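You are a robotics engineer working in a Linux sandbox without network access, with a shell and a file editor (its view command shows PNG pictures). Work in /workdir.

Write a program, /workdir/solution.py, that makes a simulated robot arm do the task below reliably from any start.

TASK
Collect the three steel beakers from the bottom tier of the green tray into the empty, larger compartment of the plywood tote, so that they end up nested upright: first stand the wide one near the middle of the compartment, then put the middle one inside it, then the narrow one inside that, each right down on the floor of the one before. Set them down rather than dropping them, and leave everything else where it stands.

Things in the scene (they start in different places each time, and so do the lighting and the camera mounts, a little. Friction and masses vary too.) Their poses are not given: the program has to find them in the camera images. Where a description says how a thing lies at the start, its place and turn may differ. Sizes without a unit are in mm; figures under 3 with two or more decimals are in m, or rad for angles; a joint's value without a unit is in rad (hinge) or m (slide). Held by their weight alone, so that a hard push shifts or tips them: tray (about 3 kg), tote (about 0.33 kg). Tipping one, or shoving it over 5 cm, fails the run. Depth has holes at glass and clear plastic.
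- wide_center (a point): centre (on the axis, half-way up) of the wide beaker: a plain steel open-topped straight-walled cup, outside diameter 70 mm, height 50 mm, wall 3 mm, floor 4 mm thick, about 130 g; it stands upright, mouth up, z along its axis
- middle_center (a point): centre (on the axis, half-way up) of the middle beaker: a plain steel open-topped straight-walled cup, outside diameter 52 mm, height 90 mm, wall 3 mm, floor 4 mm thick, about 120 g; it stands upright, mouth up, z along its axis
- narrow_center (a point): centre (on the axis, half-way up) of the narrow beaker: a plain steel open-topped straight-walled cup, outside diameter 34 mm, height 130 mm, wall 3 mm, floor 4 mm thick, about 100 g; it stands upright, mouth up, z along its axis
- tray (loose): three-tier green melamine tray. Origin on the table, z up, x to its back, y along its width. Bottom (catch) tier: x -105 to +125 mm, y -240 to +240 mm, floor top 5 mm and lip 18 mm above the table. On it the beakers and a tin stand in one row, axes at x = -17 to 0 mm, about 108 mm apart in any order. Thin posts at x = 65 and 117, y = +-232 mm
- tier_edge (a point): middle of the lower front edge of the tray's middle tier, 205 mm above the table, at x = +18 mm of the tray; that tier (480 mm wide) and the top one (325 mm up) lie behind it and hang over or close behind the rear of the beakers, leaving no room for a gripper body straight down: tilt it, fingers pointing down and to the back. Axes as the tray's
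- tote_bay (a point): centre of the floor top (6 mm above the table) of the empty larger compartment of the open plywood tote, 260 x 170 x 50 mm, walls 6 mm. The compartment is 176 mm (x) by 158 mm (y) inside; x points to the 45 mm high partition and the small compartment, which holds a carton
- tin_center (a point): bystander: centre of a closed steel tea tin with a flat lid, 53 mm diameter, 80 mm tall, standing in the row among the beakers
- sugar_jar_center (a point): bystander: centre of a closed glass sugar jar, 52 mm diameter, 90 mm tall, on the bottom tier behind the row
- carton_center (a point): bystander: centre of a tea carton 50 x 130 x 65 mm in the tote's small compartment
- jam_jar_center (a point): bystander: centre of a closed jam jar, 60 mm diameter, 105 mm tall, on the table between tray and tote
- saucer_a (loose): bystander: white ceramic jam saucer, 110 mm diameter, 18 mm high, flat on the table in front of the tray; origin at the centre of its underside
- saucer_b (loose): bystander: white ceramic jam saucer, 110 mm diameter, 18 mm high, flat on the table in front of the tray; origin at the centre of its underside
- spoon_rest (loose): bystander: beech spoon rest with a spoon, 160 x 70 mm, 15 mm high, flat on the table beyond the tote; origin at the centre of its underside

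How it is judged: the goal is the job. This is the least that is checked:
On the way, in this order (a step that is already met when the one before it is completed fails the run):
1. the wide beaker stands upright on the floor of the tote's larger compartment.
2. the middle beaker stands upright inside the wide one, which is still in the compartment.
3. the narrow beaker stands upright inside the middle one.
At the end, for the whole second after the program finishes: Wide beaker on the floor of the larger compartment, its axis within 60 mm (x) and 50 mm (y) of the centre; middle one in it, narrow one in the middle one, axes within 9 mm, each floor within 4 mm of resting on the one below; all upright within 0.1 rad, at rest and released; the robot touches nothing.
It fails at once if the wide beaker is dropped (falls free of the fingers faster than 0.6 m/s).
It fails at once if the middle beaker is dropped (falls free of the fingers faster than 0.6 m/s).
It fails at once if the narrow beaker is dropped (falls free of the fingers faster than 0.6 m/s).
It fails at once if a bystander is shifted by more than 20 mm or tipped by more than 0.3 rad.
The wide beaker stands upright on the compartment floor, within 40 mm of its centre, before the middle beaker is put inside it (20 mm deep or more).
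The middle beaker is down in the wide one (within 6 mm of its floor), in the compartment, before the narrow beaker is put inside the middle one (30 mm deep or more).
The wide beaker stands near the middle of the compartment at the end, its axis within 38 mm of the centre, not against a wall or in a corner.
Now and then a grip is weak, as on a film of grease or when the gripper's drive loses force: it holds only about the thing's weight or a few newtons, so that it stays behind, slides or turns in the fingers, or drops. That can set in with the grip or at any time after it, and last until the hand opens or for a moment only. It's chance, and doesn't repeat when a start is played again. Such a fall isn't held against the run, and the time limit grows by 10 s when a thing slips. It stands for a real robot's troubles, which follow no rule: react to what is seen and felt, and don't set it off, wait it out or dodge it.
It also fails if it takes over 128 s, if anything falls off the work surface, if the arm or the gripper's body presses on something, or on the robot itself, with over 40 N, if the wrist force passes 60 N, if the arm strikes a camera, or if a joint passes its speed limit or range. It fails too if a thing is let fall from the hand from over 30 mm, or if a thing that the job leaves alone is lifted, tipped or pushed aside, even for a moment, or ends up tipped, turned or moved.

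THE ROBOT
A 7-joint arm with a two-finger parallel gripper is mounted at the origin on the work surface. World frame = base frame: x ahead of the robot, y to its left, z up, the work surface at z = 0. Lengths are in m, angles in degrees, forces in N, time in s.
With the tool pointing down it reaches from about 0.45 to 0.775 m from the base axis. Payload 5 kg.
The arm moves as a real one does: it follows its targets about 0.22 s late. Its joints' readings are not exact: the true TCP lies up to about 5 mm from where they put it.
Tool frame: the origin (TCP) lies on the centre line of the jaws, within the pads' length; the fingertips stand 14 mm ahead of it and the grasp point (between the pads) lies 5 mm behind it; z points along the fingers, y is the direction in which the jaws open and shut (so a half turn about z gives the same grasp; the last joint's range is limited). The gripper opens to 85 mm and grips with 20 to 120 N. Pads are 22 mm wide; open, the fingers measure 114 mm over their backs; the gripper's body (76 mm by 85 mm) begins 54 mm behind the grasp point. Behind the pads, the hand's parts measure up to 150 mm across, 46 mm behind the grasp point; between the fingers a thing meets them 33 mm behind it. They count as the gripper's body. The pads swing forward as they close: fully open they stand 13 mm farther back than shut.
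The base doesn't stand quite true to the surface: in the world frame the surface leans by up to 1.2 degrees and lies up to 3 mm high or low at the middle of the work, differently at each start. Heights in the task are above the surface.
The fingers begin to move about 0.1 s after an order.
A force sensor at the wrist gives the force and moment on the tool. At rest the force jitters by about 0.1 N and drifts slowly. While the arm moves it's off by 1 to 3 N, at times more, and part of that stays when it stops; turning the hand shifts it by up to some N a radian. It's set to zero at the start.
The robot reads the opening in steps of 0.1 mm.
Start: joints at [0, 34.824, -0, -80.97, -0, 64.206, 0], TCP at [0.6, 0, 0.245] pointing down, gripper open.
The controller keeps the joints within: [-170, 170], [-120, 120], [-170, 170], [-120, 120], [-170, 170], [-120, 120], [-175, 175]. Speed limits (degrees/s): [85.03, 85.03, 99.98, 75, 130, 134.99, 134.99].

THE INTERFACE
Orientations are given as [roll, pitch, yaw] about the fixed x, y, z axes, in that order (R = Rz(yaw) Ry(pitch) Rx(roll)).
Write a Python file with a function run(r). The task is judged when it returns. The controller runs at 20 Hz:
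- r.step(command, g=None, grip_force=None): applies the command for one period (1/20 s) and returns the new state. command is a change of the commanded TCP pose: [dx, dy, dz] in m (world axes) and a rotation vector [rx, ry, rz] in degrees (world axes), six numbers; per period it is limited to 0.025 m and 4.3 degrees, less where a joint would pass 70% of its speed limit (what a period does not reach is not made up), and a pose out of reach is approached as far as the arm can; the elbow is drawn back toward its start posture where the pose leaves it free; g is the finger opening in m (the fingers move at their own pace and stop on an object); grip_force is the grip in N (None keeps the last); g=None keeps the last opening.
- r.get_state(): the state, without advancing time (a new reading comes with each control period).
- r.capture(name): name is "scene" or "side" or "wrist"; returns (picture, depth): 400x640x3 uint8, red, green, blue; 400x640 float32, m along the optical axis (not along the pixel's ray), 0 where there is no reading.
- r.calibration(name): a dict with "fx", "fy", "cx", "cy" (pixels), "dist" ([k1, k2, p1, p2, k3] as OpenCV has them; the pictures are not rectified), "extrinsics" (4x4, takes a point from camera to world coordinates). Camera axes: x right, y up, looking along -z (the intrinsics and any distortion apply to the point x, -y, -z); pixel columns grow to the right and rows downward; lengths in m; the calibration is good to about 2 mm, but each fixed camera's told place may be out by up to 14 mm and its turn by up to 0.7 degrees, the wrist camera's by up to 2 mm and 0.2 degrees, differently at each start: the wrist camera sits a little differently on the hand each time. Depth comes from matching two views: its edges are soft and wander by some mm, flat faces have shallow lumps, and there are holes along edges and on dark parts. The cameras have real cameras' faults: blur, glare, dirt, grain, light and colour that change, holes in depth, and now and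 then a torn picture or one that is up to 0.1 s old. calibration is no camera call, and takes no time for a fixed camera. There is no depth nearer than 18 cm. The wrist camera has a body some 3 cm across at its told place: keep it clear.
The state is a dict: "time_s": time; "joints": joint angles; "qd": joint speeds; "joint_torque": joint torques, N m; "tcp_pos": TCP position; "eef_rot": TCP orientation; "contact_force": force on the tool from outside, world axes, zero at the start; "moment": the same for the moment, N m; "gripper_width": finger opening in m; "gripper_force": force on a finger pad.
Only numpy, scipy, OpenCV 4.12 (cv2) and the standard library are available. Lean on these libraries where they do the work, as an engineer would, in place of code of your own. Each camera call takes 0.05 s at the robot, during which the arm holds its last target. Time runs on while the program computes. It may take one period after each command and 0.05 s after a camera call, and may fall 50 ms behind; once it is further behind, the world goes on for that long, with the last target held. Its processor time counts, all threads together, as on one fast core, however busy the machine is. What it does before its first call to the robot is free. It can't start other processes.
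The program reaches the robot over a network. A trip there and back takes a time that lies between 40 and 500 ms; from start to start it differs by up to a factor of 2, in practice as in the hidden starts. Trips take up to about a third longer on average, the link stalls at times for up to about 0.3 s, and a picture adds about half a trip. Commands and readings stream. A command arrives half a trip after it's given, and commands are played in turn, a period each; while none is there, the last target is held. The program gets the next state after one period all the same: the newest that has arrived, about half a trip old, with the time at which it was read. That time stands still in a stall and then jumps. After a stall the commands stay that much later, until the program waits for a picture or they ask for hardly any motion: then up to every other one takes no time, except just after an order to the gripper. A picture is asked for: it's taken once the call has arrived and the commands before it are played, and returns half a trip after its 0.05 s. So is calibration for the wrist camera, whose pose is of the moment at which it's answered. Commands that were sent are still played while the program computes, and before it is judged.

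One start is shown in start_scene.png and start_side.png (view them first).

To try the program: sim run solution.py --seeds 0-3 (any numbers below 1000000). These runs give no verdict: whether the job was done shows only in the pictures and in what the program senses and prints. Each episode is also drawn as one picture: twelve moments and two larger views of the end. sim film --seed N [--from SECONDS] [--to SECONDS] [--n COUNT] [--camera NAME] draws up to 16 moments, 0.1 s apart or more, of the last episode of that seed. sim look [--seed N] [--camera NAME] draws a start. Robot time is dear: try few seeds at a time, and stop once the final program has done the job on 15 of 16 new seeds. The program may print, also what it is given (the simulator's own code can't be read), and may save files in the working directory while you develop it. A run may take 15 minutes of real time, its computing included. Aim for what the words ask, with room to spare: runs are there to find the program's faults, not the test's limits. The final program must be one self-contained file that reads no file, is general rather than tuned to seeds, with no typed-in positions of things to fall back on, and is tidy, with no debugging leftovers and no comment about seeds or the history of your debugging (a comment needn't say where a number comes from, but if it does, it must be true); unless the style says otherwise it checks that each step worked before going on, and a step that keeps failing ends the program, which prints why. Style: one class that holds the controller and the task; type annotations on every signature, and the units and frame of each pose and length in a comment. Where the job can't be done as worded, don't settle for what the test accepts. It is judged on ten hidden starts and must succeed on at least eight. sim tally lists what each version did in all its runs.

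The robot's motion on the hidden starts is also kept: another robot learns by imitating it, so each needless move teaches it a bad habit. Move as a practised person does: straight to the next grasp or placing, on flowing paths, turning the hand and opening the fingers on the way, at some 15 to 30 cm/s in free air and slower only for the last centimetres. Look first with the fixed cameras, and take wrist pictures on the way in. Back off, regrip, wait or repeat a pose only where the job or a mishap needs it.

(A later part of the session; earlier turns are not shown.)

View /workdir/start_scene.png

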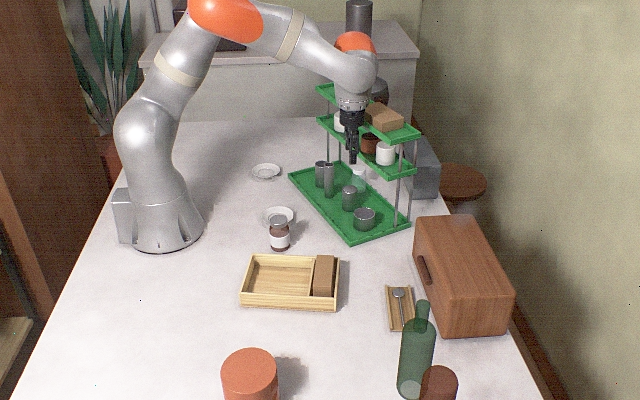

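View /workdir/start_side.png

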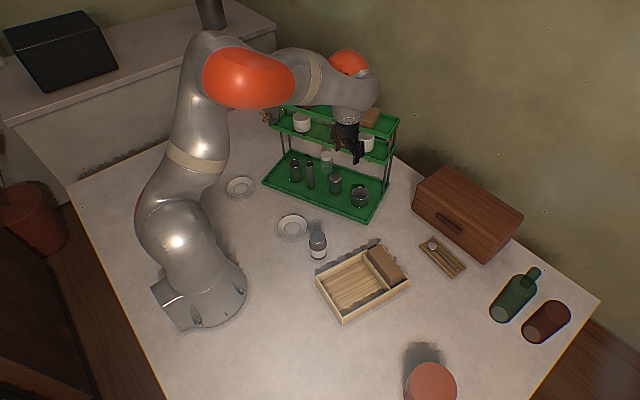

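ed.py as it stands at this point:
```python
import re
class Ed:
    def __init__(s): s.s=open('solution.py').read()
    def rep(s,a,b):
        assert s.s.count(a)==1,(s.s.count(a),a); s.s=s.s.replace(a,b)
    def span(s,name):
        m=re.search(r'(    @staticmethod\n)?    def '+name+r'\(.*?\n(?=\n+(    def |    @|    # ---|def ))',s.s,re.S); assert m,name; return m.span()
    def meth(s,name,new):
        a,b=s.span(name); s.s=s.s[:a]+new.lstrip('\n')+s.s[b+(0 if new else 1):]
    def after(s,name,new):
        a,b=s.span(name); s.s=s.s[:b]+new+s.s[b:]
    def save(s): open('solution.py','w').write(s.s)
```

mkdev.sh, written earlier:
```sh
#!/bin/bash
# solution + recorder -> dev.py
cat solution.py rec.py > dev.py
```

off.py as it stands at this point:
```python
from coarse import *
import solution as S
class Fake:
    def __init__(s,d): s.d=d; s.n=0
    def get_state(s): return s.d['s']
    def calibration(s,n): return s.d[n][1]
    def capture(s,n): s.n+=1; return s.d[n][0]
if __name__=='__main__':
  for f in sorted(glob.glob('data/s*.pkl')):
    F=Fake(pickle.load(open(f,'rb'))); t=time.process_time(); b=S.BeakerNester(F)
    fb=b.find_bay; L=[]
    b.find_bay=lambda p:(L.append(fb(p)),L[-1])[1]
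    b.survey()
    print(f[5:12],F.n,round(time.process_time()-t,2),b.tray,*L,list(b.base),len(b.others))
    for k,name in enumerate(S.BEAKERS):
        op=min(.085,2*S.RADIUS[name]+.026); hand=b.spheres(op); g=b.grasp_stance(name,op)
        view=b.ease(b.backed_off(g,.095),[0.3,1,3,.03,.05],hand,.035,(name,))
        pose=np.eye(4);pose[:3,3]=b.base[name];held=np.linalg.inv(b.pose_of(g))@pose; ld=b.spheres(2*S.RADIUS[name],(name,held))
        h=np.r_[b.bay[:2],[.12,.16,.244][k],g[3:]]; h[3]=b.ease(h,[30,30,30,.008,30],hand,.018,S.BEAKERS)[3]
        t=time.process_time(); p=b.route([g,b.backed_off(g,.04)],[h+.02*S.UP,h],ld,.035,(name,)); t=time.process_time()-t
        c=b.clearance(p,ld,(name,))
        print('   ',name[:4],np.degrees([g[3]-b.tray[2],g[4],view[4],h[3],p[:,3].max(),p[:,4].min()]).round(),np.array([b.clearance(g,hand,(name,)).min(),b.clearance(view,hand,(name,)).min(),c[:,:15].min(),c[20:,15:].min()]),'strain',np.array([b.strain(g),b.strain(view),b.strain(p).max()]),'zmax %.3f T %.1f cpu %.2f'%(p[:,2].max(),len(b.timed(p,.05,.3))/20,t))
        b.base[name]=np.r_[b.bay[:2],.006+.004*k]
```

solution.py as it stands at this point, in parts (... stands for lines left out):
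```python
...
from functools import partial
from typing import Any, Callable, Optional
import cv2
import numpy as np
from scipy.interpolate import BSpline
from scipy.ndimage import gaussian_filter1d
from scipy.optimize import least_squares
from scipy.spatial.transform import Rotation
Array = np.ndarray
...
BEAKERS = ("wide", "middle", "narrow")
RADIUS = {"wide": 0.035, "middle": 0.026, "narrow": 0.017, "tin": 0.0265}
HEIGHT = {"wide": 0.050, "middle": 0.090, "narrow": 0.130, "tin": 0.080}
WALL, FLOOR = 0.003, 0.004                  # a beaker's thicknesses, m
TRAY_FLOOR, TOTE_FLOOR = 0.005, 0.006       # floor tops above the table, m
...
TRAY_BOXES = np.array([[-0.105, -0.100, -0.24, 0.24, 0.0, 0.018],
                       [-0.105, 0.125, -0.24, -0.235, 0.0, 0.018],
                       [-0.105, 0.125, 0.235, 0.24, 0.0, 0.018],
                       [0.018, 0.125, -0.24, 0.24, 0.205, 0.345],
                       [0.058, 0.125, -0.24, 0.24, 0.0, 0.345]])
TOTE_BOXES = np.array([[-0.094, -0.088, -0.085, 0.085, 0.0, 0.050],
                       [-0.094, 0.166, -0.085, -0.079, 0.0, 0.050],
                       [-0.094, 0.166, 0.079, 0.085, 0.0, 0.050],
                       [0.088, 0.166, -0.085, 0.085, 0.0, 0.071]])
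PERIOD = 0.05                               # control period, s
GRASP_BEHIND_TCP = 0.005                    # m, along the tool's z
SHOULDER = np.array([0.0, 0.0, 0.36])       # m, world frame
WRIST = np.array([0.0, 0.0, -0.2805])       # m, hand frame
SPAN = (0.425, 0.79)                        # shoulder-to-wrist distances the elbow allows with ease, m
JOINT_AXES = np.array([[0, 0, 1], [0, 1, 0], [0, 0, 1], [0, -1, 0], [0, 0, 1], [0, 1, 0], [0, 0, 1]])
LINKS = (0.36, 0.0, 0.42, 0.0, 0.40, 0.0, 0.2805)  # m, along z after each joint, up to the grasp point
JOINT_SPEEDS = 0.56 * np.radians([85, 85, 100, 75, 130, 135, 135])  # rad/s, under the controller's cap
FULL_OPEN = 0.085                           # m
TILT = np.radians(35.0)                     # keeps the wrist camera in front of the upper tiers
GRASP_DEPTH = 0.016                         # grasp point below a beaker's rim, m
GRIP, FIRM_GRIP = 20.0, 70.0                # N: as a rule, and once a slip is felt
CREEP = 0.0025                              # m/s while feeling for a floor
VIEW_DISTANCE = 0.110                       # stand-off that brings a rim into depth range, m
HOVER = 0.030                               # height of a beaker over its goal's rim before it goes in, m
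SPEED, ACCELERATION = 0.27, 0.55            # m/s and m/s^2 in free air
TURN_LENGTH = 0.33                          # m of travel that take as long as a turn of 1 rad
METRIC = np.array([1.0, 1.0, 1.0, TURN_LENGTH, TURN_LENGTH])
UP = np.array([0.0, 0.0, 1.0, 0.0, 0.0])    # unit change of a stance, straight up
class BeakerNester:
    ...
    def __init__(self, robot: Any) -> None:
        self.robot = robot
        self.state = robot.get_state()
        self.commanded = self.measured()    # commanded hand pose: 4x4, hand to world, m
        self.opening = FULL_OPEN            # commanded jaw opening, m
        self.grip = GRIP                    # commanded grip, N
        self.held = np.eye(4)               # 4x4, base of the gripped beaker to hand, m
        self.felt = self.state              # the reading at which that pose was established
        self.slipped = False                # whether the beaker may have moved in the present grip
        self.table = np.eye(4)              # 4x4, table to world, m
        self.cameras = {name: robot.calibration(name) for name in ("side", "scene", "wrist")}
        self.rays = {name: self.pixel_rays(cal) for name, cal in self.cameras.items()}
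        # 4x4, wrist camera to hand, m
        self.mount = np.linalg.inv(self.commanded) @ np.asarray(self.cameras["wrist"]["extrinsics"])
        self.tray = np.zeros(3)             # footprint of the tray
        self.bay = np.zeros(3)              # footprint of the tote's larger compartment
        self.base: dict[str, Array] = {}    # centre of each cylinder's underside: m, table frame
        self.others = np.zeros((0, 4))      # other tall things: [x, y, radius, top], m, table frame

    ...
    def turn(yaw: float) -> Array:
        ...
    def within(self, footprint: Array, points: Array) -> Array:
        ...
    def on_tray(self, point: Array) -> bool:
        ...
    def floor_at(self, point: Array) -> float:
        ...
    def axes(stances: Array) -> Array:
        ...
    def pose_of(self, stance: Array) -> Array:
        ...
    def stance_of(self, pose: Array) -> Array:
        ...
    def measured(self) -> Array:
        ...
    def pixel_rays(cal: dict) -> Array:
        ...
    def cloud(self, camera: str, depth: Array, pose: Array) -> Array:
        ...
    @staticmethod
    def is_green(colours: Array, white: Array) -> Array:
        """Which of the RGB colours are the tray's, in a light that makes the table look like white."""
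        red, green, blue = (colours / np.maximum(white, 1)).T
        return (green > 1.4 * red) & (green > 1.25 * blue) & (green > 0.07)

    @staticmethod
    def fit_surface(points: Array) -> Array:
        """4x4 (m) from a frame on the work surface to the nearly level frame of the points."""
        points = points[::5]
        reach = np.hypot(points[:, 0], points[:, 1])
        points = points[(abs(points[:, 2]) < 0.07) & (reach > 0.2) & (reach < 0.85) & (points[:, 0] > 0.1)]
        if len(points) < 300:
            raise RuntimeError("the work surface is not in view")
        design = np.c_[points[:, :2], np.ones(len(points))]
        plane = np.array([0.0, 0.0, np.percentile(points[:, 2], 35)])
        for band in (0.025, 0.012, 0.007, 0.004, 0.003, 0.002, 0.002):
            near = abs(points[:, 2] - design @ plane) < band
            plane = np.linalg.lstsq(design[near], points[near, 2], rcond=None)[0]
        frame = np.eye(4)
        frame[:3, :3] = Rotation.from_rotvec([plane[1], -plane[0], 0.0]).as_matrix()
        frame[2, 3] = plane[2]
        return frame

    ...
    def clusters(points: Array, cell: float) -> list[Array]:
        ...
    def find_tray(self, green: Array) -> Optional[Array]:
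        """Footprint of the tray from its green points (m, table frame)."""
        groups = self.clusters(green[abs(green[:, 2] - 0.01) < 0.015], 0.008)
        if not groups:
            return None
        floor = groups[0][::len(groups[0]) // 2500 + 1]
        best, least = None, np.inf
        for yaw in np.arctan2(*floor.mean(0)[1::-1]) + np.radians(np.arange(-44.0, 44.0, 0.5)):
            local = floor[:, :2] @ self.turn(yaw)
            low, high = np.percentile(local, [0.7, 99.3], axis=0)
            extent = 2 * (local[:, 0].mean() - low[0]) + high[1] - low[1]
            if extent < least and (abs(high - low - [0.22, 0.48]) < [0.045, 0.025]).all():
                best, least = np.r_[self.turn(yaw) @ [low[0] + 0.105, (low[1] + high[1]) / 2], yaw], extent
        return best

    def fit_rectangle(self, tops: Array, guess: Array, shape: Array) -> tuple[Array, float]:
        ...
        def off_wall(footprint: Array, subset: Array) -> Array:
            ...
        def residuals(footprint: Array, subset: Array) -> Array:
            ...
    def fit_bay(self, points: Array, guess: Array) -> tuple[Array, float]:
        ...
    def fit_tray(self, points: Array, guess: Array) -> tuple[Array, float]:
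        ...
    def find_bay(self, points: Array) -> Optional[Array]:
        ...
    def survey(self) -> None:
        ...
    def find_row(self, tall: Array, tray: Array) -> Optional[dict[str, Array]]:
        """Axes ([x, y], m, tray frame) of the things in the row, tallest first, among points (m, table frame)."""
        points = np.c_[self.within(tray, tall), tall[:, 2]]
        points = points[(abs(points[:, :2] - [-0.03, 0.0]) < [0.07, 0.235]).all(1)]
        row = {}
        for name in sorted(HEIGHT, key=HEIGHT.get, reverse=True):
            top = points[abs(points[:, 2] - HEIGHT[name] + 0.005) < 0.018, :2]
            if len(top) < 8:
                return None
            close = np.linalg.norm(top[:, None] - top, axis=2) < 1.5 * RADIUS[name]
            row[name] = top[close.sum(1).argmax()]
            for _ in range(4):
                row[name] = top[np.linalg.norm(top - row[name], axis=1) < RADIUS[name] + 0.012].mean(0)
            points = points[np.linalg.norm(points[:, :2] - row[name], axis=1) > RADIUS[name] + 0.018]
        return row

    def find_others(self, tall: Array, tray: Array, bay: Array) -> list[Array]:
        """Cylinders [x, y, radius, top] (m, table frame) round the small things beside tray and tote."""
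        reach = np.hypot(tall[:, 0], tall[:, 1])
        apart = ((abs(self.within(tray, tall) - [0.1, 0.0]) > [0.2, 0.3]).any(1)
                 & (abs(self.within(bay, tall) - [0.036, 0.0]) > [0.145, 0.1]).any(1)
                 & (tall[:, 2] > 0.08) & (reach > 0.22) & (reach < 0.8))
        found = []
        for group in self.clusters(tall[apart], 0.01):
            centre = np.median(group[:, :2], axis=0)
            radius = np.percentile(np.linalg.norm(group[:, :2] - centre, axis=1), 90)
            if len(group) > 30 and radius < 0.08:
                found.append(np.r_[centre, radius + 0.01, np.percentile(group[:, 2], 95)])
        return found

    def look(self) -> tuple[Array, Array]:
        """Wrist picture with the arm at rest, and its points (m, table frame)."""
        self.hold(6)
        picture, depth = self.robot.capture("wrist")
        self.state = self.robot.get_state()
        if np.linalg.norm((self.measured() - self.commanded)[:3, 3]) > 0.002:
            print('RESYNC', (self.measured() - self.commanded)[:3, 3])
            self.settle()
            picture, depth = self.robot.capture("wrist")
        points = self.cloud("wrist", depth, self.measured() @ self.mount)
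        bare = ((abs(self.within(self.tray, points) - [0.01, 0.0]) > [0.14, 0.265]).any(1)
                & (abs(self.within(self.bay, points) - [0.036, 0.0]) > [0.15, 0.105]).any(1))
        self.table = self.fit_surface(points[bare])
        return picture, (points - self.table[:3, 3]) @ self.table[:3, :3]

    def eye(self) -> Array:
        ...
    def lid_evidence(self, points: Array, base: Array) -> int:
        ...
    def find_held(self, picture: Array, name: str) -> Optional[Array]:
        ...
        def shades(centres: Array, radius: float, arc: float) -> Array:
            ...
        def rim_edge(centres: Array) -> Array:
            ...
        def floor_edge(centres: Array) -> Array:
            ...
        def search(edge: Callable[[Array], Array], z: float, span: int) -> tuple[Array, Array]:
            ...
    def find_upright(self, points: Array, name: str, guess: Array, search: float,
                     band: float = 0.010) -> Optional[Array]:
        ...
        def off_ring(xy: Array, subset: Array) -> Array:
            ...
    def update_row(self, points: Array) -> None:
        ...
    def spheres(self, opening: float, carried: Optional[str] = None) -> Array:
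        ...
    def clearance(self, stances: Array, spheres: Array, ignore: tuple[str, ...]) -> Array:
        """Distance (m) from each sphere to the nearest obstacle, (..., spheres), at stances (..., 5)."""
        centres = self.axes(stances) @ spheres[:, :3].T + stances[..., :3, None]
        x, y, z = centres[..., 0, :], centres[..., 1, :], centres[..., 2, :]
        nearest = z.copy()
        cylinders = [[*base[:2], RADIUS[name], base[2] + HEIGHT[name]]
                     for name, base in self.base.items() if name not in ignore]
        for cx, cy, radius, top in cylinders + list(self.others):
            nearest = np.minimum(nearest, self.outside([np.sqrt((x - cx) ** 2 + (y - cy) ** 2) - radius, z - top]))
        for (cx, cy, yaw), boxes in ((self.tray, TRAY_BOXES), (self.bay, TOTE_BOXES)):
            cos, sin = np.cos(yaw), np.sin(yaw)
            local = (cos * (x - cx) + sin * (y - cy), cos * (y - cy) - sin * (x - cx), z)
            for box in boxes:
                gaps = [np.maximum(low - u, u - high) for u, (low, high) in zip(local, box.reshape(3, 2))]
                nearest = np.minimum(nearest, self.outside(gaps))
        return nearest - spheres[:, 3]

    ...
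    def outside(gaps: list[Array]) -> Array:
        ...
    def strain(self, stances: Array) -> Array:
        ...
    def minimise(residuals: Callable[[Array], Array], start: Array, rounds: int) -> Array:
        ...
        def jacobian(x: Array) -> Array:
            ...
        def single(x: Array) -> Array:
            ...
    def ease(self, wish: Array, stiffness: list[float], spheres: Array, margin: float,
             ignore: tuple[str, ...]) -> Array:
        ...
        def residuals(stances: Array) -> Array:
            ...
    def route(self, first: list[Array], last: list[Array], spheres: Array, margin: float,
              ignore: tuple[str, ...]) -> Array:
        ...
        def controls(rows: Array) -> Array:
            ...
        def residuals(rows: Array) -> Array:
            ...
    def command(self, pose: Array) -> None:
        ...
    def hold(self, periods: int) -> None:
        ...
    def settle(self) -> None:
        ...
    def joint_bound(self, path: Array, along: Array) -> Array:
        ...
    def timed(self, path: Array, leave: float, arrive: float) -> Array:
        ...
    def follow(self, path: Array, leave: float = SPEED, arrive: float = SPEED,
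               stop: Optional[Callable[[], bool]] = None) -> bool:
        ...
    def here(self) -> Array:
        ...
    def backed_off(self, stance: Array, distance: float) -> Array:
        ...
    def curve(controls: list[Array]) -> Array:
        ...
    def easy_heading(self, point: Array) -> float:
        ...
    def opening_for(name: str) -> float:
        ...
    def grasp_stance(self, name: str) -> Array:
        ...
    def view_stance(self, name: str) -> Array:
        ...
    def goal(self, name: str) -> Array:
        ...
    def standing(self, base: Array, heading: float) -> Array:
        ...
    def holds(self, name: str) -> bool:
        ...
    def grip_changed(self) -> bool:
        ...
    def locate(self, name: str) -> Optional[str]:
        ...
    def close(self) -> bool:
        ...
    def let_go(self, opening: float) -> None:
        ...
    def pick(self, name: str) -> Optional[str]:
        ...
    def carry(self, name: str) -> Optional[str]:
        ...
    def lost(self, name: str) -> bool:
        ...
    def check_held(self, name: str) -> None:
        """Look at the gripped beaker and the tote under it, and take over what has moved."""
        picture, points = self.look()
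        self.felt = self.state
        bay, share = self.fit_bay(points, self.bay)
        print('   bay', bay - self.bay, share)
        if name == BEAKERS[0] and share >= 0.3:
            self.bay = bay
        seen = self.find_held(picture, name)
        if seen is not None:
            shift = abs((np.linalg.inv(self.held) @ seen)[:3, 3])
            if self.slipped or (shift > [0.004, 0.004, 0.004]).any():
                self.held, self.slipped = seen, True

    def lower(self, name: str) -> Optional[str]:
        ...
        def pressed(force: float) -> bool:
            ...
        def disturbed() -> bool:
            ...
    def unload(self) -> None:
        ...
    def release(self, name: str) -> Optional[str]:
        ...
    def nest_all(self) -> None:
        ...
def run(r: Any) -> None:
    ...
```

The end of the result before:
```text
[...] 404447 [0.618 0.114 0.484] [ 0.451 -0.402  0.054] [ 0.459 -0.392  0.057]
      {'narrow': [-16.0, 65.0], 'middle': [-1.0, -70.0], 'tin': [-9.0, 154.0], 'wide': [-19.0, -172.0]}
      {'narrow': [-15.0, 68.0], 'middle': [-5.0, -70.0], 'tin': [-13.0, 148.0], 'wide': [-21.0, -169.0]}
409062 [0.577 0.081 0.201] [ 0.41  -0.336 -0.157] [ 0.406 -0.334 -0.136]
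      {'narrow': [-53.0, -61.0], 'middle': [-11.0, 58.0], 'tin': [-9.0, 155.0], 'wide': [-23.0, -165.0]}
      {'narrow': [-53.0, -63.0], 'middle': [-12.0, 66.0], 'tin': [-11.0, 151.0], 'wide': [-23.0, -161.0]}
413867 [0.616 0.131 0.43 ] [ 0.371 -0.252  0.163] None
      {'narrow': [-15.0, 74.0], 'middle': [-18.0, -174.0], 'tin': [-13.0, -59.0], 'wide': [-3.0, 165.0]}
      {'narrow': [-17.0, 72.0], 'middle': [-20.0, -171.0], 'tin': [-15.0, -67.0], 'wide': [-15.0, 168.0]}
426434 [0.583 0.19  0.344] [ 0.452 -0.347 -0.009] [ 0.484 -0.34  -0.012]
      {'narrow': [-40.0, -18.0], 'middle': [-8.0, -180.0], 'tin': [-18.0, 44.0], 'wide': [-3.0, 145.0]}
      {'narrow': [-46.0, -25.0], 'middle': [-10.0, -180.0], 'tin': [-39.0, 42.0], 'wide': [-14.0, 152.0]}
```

```bash
cd /workdir; python3 -c "
from off import *
d=pickle.load(open('data/s377213.pkl','rb'));F=Fake(d); b=S.BeakerNester(F)
im,dp=d['side'][0];p=b.cloud('side',dp,d['side'][1]['extrinsics']);s=b.fit_surface(p);p=(p-s[:3,3])@s[:3,:3]
c=cv2.blur(im,(3,3))[dp>0];w=np.median(c[abs(p[:,2])<.003],0);g=b.is_green(c,w);print(w,b.find_tray(p[g]))
m=np.zeros_like(im);m[dp>0]=np.c_[g*255,(g&(abs(p[:,2]-.01)<.015))*255,g*0+60]
cv2.imwrite('a.png',cv2.resize(np.hstack([x[50:280,200:450] for x in (im[...,::-1],m,dv(dp,1.1,1.8))]),None,fx=2,fy=2))
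"
```

View /workdir/a.png

```text
[172. 159. 144.] [ 0.691  0.1   -0.459]
```

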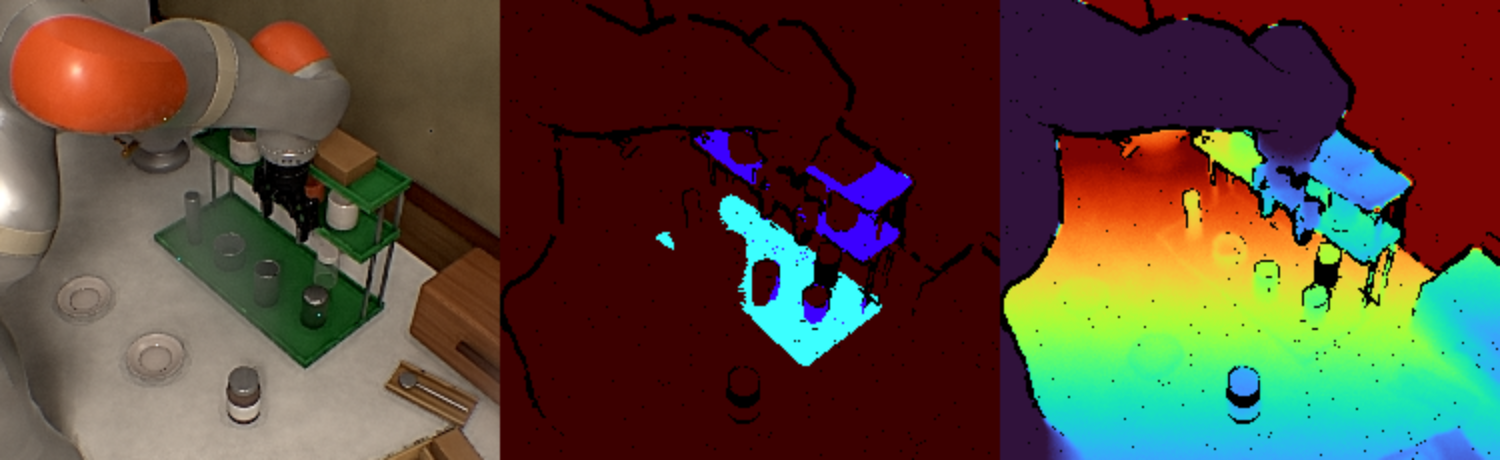

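```bash
cd /workdir; python3 - <<'E'
from ed import *
e=Ed()
e.meth('is_green','')
e.meth('find_tray','''
    def find_tray(self, points: Array, colours: Array) -> Optional[Array]:
        """Footprint of the tray in a whole view: points (m, table frame) and their RGB colours."""
        white = np.median(colours[abs(points[:, 2]) < 0.003], axis=0)
        low = abs(points[:, 2] - 0.01) < 0.015
        red, green, blue = ((colours[low] + 2.0) / (white + 2.0)).T
        greenness = np.minimum(green / red - 1, 1.5 * (green / blue - 1))
        for least in (0.3, 0.15, 0.07, 0.6):    # dirt and glare pale the colour
            groups = self.clusters(points[low][greenness > least], 0.008)
            if not groups:
                continue
            floor = groups[0][::len(groups[0]) // 2500 + 1, :2]
            yaws = np.arctan2(*floor.mean(0)[::-1]) + np.radians(np.arange(-44.0, 44.0, 0.5))
            turned = np.array([floor @ self.turn(yaw) for yaw in yaws])
            near, far = np.percentile(turned, [0.7, 99.3], axis=1)
            # The right yaw draws the front edge and the two ends closest round the points.
            k = (2 * (turned[..., 0].mean(1) - near[:, 0]) + far[:, 1] - near[:, 1]).argmin()
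            if (abs(far[k] - near[k] - [0.22, 0.485]) < [0.045, 0.025]).all():
                return np.r_[self.turn(yaws[k]) @ [near[k, 0] + 0.105, (near[k, 1] + far[k, 1]) / 2], yaws[k]]
        return None
''')
e.meth('survey','''
    def overview(self, camera: str) -> tuple[Array, Array]:
        """A fixed camera's points, levelled on the surface it sees (m, table frame), and their colours."""
        picture, depth = self.robot.capture(camera)
        points = self.cloud(camera, depth, np.asarray(self.cameras[camera]["extrinsics"]))
        surface = self.fit_surface(points)
        if surface is None:
            raise RuntimeError(f"the {camera} camera does not show the work surface")
        return (points - surface[:3, 3]) @ surface[:3, :3], cv2.blur(picture, (3, 3))[depth > 0]

    @staticmethod
    def agreed(footprints: list[Array]) -> Array:
        """Mean of the footprints that agree with the first."""
        return np.mean([f for f in footprints if (abs(f - footprints[0]) < 0.06).all()], axis=0)

    def survey(self) -> None:
        """Lay out the scene from the fixed cameras, to within a centimetre or two."""
        trays, bays, rows, views = [], [], [], []
        for camera in ("side", "scene") * 3:
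            points, colours = self.overview(camera)
            views.append(points[(points[:, 2] > 0.03) & (points[:, 2] < 0.17)])
            tray, bay = self.find_tray(points, colours), self.find_bay(points)
            row = None if tray is None else self.find_row(views[-1], tray)
            if row is not None:
                trays.append(tray)
                rows.append(row)
            if bay is not None:
                bays.append(bay)
            if len(views) >= 2 and rows and bays:
                break
        else:
            raise RuntimeError("the fixed cameras do not show the " + ("tote" if rows else "beakers on the tray"))
        self.tray, self.bay = self.agreed(trays), self.agreed(bays)
        self.others = [thing for tall in views[-2:] for thing in self.find_others(tall)]
        for name, place in rows[0].items():
            self.base[name] = np.r_[self.tray[:2] + self.turn(self.tray[2]) @ place, TRAY_FLOOR]
''')
e.rep("def find_others(self, tall: Array, tray: Array, bay: Array)","def find_others(self, tall: Array)")
e.rep("self.within(tray, tall) - [0.1","self.within(self.tray, tall) - [0.1")
e.rep("self.within(bay, tall) - [0.036","self.within(self.bay, tall) - [0.036")
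e.rep("self.others = np.zeros((0, 4))      #","self.others: list[Array] = []       #")
e.rep("cylinders + list(self.others)","cylinders + self.others")
e.rep("def fit_surface(points: Array) -> Array:","def fit_surface(points: Array) -> Optional[Array]:")
e.rep('''            raise RuntimeError("the work surface is not in view")''','''            return None''')
e.rep('''        frame = np.eye(4)
        frame[:3, :3] = Rotation.from_rotvec([plane''','''        if near.sum() < 300 or abs(plane[:2]).max() > 0.06:
            return None
        frame = np.eye(4)
        frame[:3, :3] = Rotation.from_rotvec([plane''')
e.rep('''        self.table = self.fit_surface(points[bare])
''','''        surface = self.fit_surface(points[bare])
        if surface is not None:
            self.table = surface
''')
e.rep('''            if self.slipped or (shift > [0.004, 0.004, 0.004]).any():''','''            if self.slipped or (shift > [0.0045, 0.0045, 0.005]).any():''')
e.save()
E
python3 -c "
from off import *
for f in sorted(glob.glob('data/s*.pkl')):
    F=Fake(pickle.load(open(f,'rb'))); b=S.BeakerNester(F); fr=b.find_tray;L=[]
    b.find_tray=lambda *a:(L.append(fr(*a)),L[-1])[1]
    b.survey(); print(f[6:12],b.tray,*L,b.bay)
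"; ./mkdev.sh; sim run dev.py --seeds 10-21 > o1.txt; grep -vE 'drawn|  rim |   row|   bay|printed|^held.*False|stand nested' o1.txt | sed -E 's/([0-9]\.[0-9]{4})[0-9]+/\1/g; s/peaks.*: \{/{/'| cut -c1-150
```

```text
364269 [0.613 0.142 0.032] [0.607 0.146 0.038] [0.618 0.138 0.026] [ 0.432 -0.331 -0.089]
366761 [0.648 0.139 0.316] [0.659 0.145 0.325] [0.637 0.134 0.308] [ 0.461 -0.369 -0.053]
372815 [0.652 0.143 0.283] [0.64  0.15  0.289] [0.664 0.137 0.278] [ 0.502 -0.232 -0.206]
377213 [0.652 0.119 0.008] [ 0.649  0.121 -0.01 ] [0.655 0.117 0.025] [ 0.464 -0.449 -0.256]
379725 [0.609 0.2   0.192] [0.615 0.195 0.197] [0.603 0.205 0.187] [ 0.408 -0.396  0.195]
381888 [0.633 0.169 0.258] [0.628 0.176 0.258] [0.638 0.163 0.258] [ 0.449 -0.31  -0.098]
388473 [ 0.62   0.108 -0.114] [ 0.623  0.101 -0.113] [ 0.618  0.114 -0.115] [ 0.403 -0.352  0.116]
392040 [0.642 0.096 0.274] [0.644 0.101 0.278] [0.64  0.091 0.27 ] [ 0.338 -0.407  0.175]
394663 [0.595 0.132 0.155] [0.603 0.136 0.157] [0.587 0.127 0.153] [ 0.441 -0.333 -0.037]
397955 [0.616 0.068 0.392] [0.614 0.07  0.398] [0.618 0.066 0.386] [ 0.416 -0.372 -0.232]
398573 [0.612 0.178 0.052] [0.602 0.184 0.057] [0.622 0.173 0.047] [ 0.421 -0.397  0.166]
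399936 [0.672 0.127 0.153] [0.678 0.126 0.142] [0.666 0.127 0.163] [ 0.446 -0.333  0.031]
404447 [0.616 0.114 0.493] [0.614 0.107 0.495] [0.619 0.121 0.49 ] [ 0.455 -0.397  0.055]
409062 [0.576 0.081 0.199] [0.578 0.082 0.202] [0.574 0.081 0.197] [ 0.408 -0.335 -0.147]
413867 [0.616 0.132 0.43 ] [0.607 0.13  0.44 ] [0.624 0.133 0.421] [ 0.371 -0.252  0.163]
426434 [0.582 0.191 0.347] [0.571 0.187 0.349] [0.593 0.195 0.345] [ 0.468 -0.343 -0.01 ]
seed 10: ran (48.1 s, 0.9 s of it while the program computed)
  {'wrist_N': 20.69, 'joint_speed': 0.57}
    wide grasp [ 0. 35.] 0.0163 3.5917
    held wide -0.003 [0.4 1.2] [0.8 2.8] 1.8294 1.3942 0.0 -0.006 False
       touch 0.0001 True
       placed [-0.0007  0.0013  0.    ] [0.0002 0.0034] 0.675
    middle grasp [ 0. 35.] 0.0274 19.3417
    held middle -0.0015 [1.6 1.6] [1.2 2. ] 1.9297 1.9075 -0.0015 0.0 False
       touch 0.0006 True
       placed [0.0004 0.0011 0.    ] [0.0001 0.0034] 0.7
    narrow grasp [ 0. 35.] 0.0243 35.2667
    held narrow -0.003 [1.2 1.6] [0.8 0.4] 2.0203 1.5879 -0.0045 -0.0015 False
       touch 0.0009 True
       placed [-0.0005 -0.0001  0.    ] [-0.0002  0.0025] 0.675
    key 398573
seed 11: ran (49.45 s, 0.97 s of it while the program computed)
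  {'wrist_N': 14.89, 'joint_speed': 0.57}
    wide grasp [ 5. 35.] 0.0157 4.5333
    held wide 0.0 [ 0.8 -0.4] [1.2 0. ] 1.8668 1.4437 0.0 -0.003 False
       touch 0.0006 True
       placed [-0.0006 -0.0011  0.    ] [0.0001 0.0007] 0.7
    middle grasp [ 0. 35.] 0.0433 19.875
    held middle -0.0015 [ 0.8 -0.4] [0.8 0. ] 1.7949 1.8470 -0.0015 -0.0015 False
       touch 0.0007 True
       placed [-0.0002 -0.0011  0.    ] [-0.0005  0.0005] 0.7
    narrow grasp [ 0. 35.] 0.0445 35.5167
    held narrow -0.003 [ 0.8 -0.4] [1.2 0. ] 1.9754 1.2270 -0.0045 0.0090 False
       touch 0.0005 True
       placed [-0.0002 -0.0017  0.    ] [-0.0006 -0.0011] 0.675
    key 366761
seed 12: ran (45.84 s, 0.96 s of it while the program computed)
  {'wrist_N': 24.43, 'joint_speed': 0.58}
    wide grasp [ 1. 35.] 0.0158 3.775
    held wide 0.0 [1.6 0.4] [1.6 0.4] 1.9098 1.6957 0.0015 0.0 False
       touch 0.0006 True
       placed [ 0.     -0.0003  0.    ] [0.0001 0.0033] 0.725
    middle grasp [-18.  35.] 0.0141 17.0667
    held middle 0.0 [1.2 0.4] [1.6 0.8] 1.9002 1.7703 0.0 0.0 False
       touch 0.0006 True
       placed [ 0.0001 -0.0002  0.    ] [-0.0003  0.003 ] 0.675
    narrow grasp [ 0. 35.] 0.0259 31.8417
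    SLIP felt 33.9667
    held narrow 0.0090 [1.6 0.8] [1.2 0.8] 1.8856 1.4222 0.0090 0.006 True
       touch -0.0016 True
       placed [-0.0011 -0.0008  0.    ] [-0.0009  0.0019] 0.725
    key 372815
seed 13: ran (48.93 s, 1.08 s of it while the program computed)
  {'wrist_N': 47.69, 'joint_speed': 0.57}
    wide grasp [-13.  35.] 0.0141 4.5583
    held wide 0.0015 [ 1.6 -0.4] [ 0.8 -0.4] 1.9038 1.8528 0.0015 0.0 False
    SLIP felt 12.275
       touch 0.0781 False
    held wide 0.003 [ 2.4 -0.8] [ 1.2 -0.4] 1.9024 1.8303 0.0045 0.0015 True
       touch -0.0008 True
       placed [-0.0015 -0.002   0.    ] [-0.0015  0.0011] 0.7
    middle grasp [ 0. 35.] 0.0349 22.5833
    held middle 0.0 [ 1.6 -0.8] [ 1.2 -0.8] 1.9230 1.8920 0.0 0.0 False
       touch 0.0021 True
       placed [ 0.0004 -0.0012  0.    ] [-0.0014 -0.0007] 0.7
    narrow grasp [ 0. 35.] 0.0292 35.9583
    held narrow 0.0 [ 1.2 -0.8] [0.8 0. ] 1.8639 1.5058 0.0 0.0015 False
       touch 0.0006 True
       placed [-0.0006 -0.0008  0.    ] [-0.0024 -0.0011] 0.7
    key 413867
seed 14: ran (47.14 s, 1.0 s of it while the program computed)
  {'wrist_N': 32.48, 'joint_speed': 0.57}
    wide grasp [20. 35.] 0.0151 3.7
    held wide 0.0 [ 1.2 -0.4] [ 1.2 -0.4] 1.8076 1.1792 0.0 -0.0045 False
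       touch 0.0006 True
       placed [-0.0006 -0.0006  0.    ] [-0.0003  0.0015] 0.7
    middle grasp [14. 35.] 0.0146 17.75
    held middle 0.0 [ 0.8 -0.4] [1.2 0. ] 1.7051 1.7157 0.0 -0.0015 False
       touch 0.0006 True
       placed [-0.0003 -0.0008  0.    ] [-0.001  0.001] 0.7
    narrow grasp [ 0. 35.] 0.0400 33.875
    SLIP felt 37.8583
    held narrow 0.0 [ 2.4 -0.4] [2.  0.4] 1.7140 1.3084 0.0 0.0135 True
       touch 0.0022 True
       placed [-0.0017 -0.0005  0.    ] [-0.0024  0.0004] 0.7
    key 388473
seed 15: ran (51.71 s, 0.95 s of it while the program computed)
  {'wrist_N': 17.71, 'joint_speed': 0.57}
    wide grasp [ 9. 35.] 0.0155 4.525
    held wide 0.0 [1.2 2.4] [2.4 2.4] 1.8978 1.1478 0.0 -0.003 False
       touch 0.0004 True
       placed [0.0001 0.0019 0.    ] [0.0004 0.0043] 0.75
    middle grasp [ 0. 35.] 0.0327 20.675
    held middle 0.0015 [2.4 2.4] [1.6 2.4] 1.8663 1.7292 0.0015 -0.0015 False
       touch 0.0006 True
       placed [0.0005 0.0017 0.    ] [0.0005 0.0066] 0.7
    narrow grasp [ 0. 35.] 0.0529 37.3083
    held narrow -0.0015 [2.4 2.4] [2.  0.4] 2.0295 1.3530 -0.003 0.0135 False
       touch 0.0003 True
       placed [-0.0007 -0.0015  0.    ] [0.0006 0.0049] 0.675
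    key 377213
seed 16: ran (44.8 s, 0.97 s of it while the program computed)
  {'wrist_N': 21.05, 'joint_speed': 0.57}
    wide grasp [-18.  35.] 0.0147 4.0583
    held wide 0.0 [2.  0.8] [1.6 0.8] 1.9540 1.6466 0.0 -0.0015 False
       touch 0.0016 True
       placed [0.0001 0.0002 0.    ] [0.0005 0.0024] 0.725
    middle grasp [-0. 33.] 0.0354 17.0417
    held middle 0.0 [0.8 0.8] [0.8 0.8] 1.7606 1.8051 0.0 0.0 False
       touch 0.0009 True
       placed [-0.0003 -0.0002  0.    ] [-0.0004  0.0037] 0.725
    narrow grasp [ 0. 35.] 0.0665 31.5417
    held narrow -0.003 [0.8 0.4] [1.2 0. ] 1.7911 1.4149 -0.003 0.0 False
       touch 0.0004 True
       placed [ 0.0002 -0.0008  0.    ] [-0.      0.0036] 0.7
    key 411300
seed 17: ran (47.48 s, 0.9 s of it while the program computed)
  {'wrist_N': 21.01, 'joint_speed': 0.57}
    wide grasp [-1. 35.] 0.0159 4.0667
    held wide -0.0015 [1.6 0.8] [2.  0.4] 2.1555 1.3403 0.0 -0.0015 False
       touch 0.0011 True
       placed [-0.0006  0.      0.    ] [0.0002 0.0018] 0.725
    middle grasp [-14.  35.] 0.0154 20.975
    held middle -0.0015 [1.6 0.4] [1.6 1.2] 2.0390 1.6346 0.0 -0.0045 False
       touch 0.0008 True
       placed [-0.0015  0.0004  0.    ] [0.     0.0011] 0.7
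    narrow grasp [-2. 32.] 0.0522 35.475
    held narrow 0.0015 [2.  0.8] [1.2 0.4] 1.6393 1.5899 0.0015 -0.006 False
       touch 0.0010 True
       placed [-0.0003 -0.0004  0.    ] [-0.0025  0.002 ] 0.7
    key 393928
seed 18: ran (51.9 s, 0.97 s of it while the program computed)
  {'wrist_N': 31.71, 'joint_speed': 0.58}
    wide grasp [ 0. 35.] 0.0180 3.6417
    held wide 0.0 [0.4 0. ] [0.  0.4] 1.6072 1.3902 0.0015 -0.003 False
       touch -0.0003 True
       placed [-0.0021 -0.0011  0.    ] [-0.0014  0.0024] 0.725
    middle grasp [-21.  35.] 0.0121 20.6667
    SLIP felt 24.25
    held middle 0.003 [4. 0.] [2.  0.8] 1.5408 1.4390 0.003 0.0 True
       touch -0.0002 True
       placed [-0.0025 -0.0013  0.    ] [-0.0038  0.0017] 0.725
    narrow grasp [ 0. 35.] 0.0244 38.9083
    held narrow 0.0 [1.2 0. ] [1.6 0. ] 1.5358 1.0797 0.0 0.0045 False
       touch 0.0006 True
       placed [-0.0004 -0.0009  0.    ] [-0.0038 -0.0002] 0.725
    key 377835
seed 19: ran (47.09 s, 1.06 s of it while the program computed)
  {'wrist_N': 32.44, 'joint_speed': 0.57}
    wide grasp [-9. 35.] 0.0156 4.0167
    held wide -0.0015 [0.  1.2] [1.6 2.8] 1.7088 1.1544 0.0 -0.006 False
       touch 0.0009 True
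       placed [-0.0008  0.0004  0.    ] [-0.0006  0.0034] 0.7
    middle grasp [ 7. 33.] 0.0481 18.525
    held middle -0.0015 [0.4 1.2] [0.8 1.6] 1.7307 1.6222 0.0 -0.0045 False
       touch 0.0009 True
       placed [-0.0006  0.0005  0.    ] [-0.0016  0.0031] 0.725
    narrow grasp [ 0. 35.] 0.0285 34.05
    held narrow -0.0015 [1.6 1.2] [1.2 0.4] 1.8184 1.2327 -0.0015 -0.006 False
       touch 0.0011 True
       placed [-0.0002 -0.0003  0.    ] [-0.0014  0.0026] 0.7
    key 397072
seed 20: ran (49.48 s, 0.96 s of it while the program computed)
  {'wrist_N': 19.69, 'joint_speed': 0.56}
    wide grasp [-11.  35.] 0.0151 4.2583
    held wide 0.0 [2.  0.4] [ 2.  -0.4] 2.2140 1.3072 0.0 -0.006 False
       touch 0.0006 True
       placed [-0.0001  0.0003  0.    ] [ 0.0214 -0.0001] 0.725
    middle grasp [ 0. 35.] 0.0361 20.9417
    held middle -0.0015 [2.  0.4] [2.  0.4] 2.1180 1.6537 -0.0015 -0.0045 False
       touch 0.0004 True
       placed [ 0.0005 -0.      0.    ] [0.0235 0.0017] 0.7
    narrow grasp [ 3. 34.] 0.0548 36.8833
    held narrow -0.0015 [1.6 0. ] [ 1.2 -0.4] 2.0719 1.4230 -0.003 0.006 False
       touch 0.0004 True
       placed [-0.0011 -0.0012  0.    ] [0.0219 0.0008] 0.6
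    key 379183
seed 21: stopped at 14.48 s: the force at the wrist passed 60 N (14.48 s, 0.44 s of it while the program computed)
  {'wrist_N': 60.33, 'joint_speed': 0.58}
    wide grasp [-7. 35.] 0.0156 4.5083
    held wide -0.006 [-1.2  1.6] [1.6 1.2] 1.4578 1.0314 0.0 -0.006 False
       touch 0.0083 True
    key 399096
12 run
```

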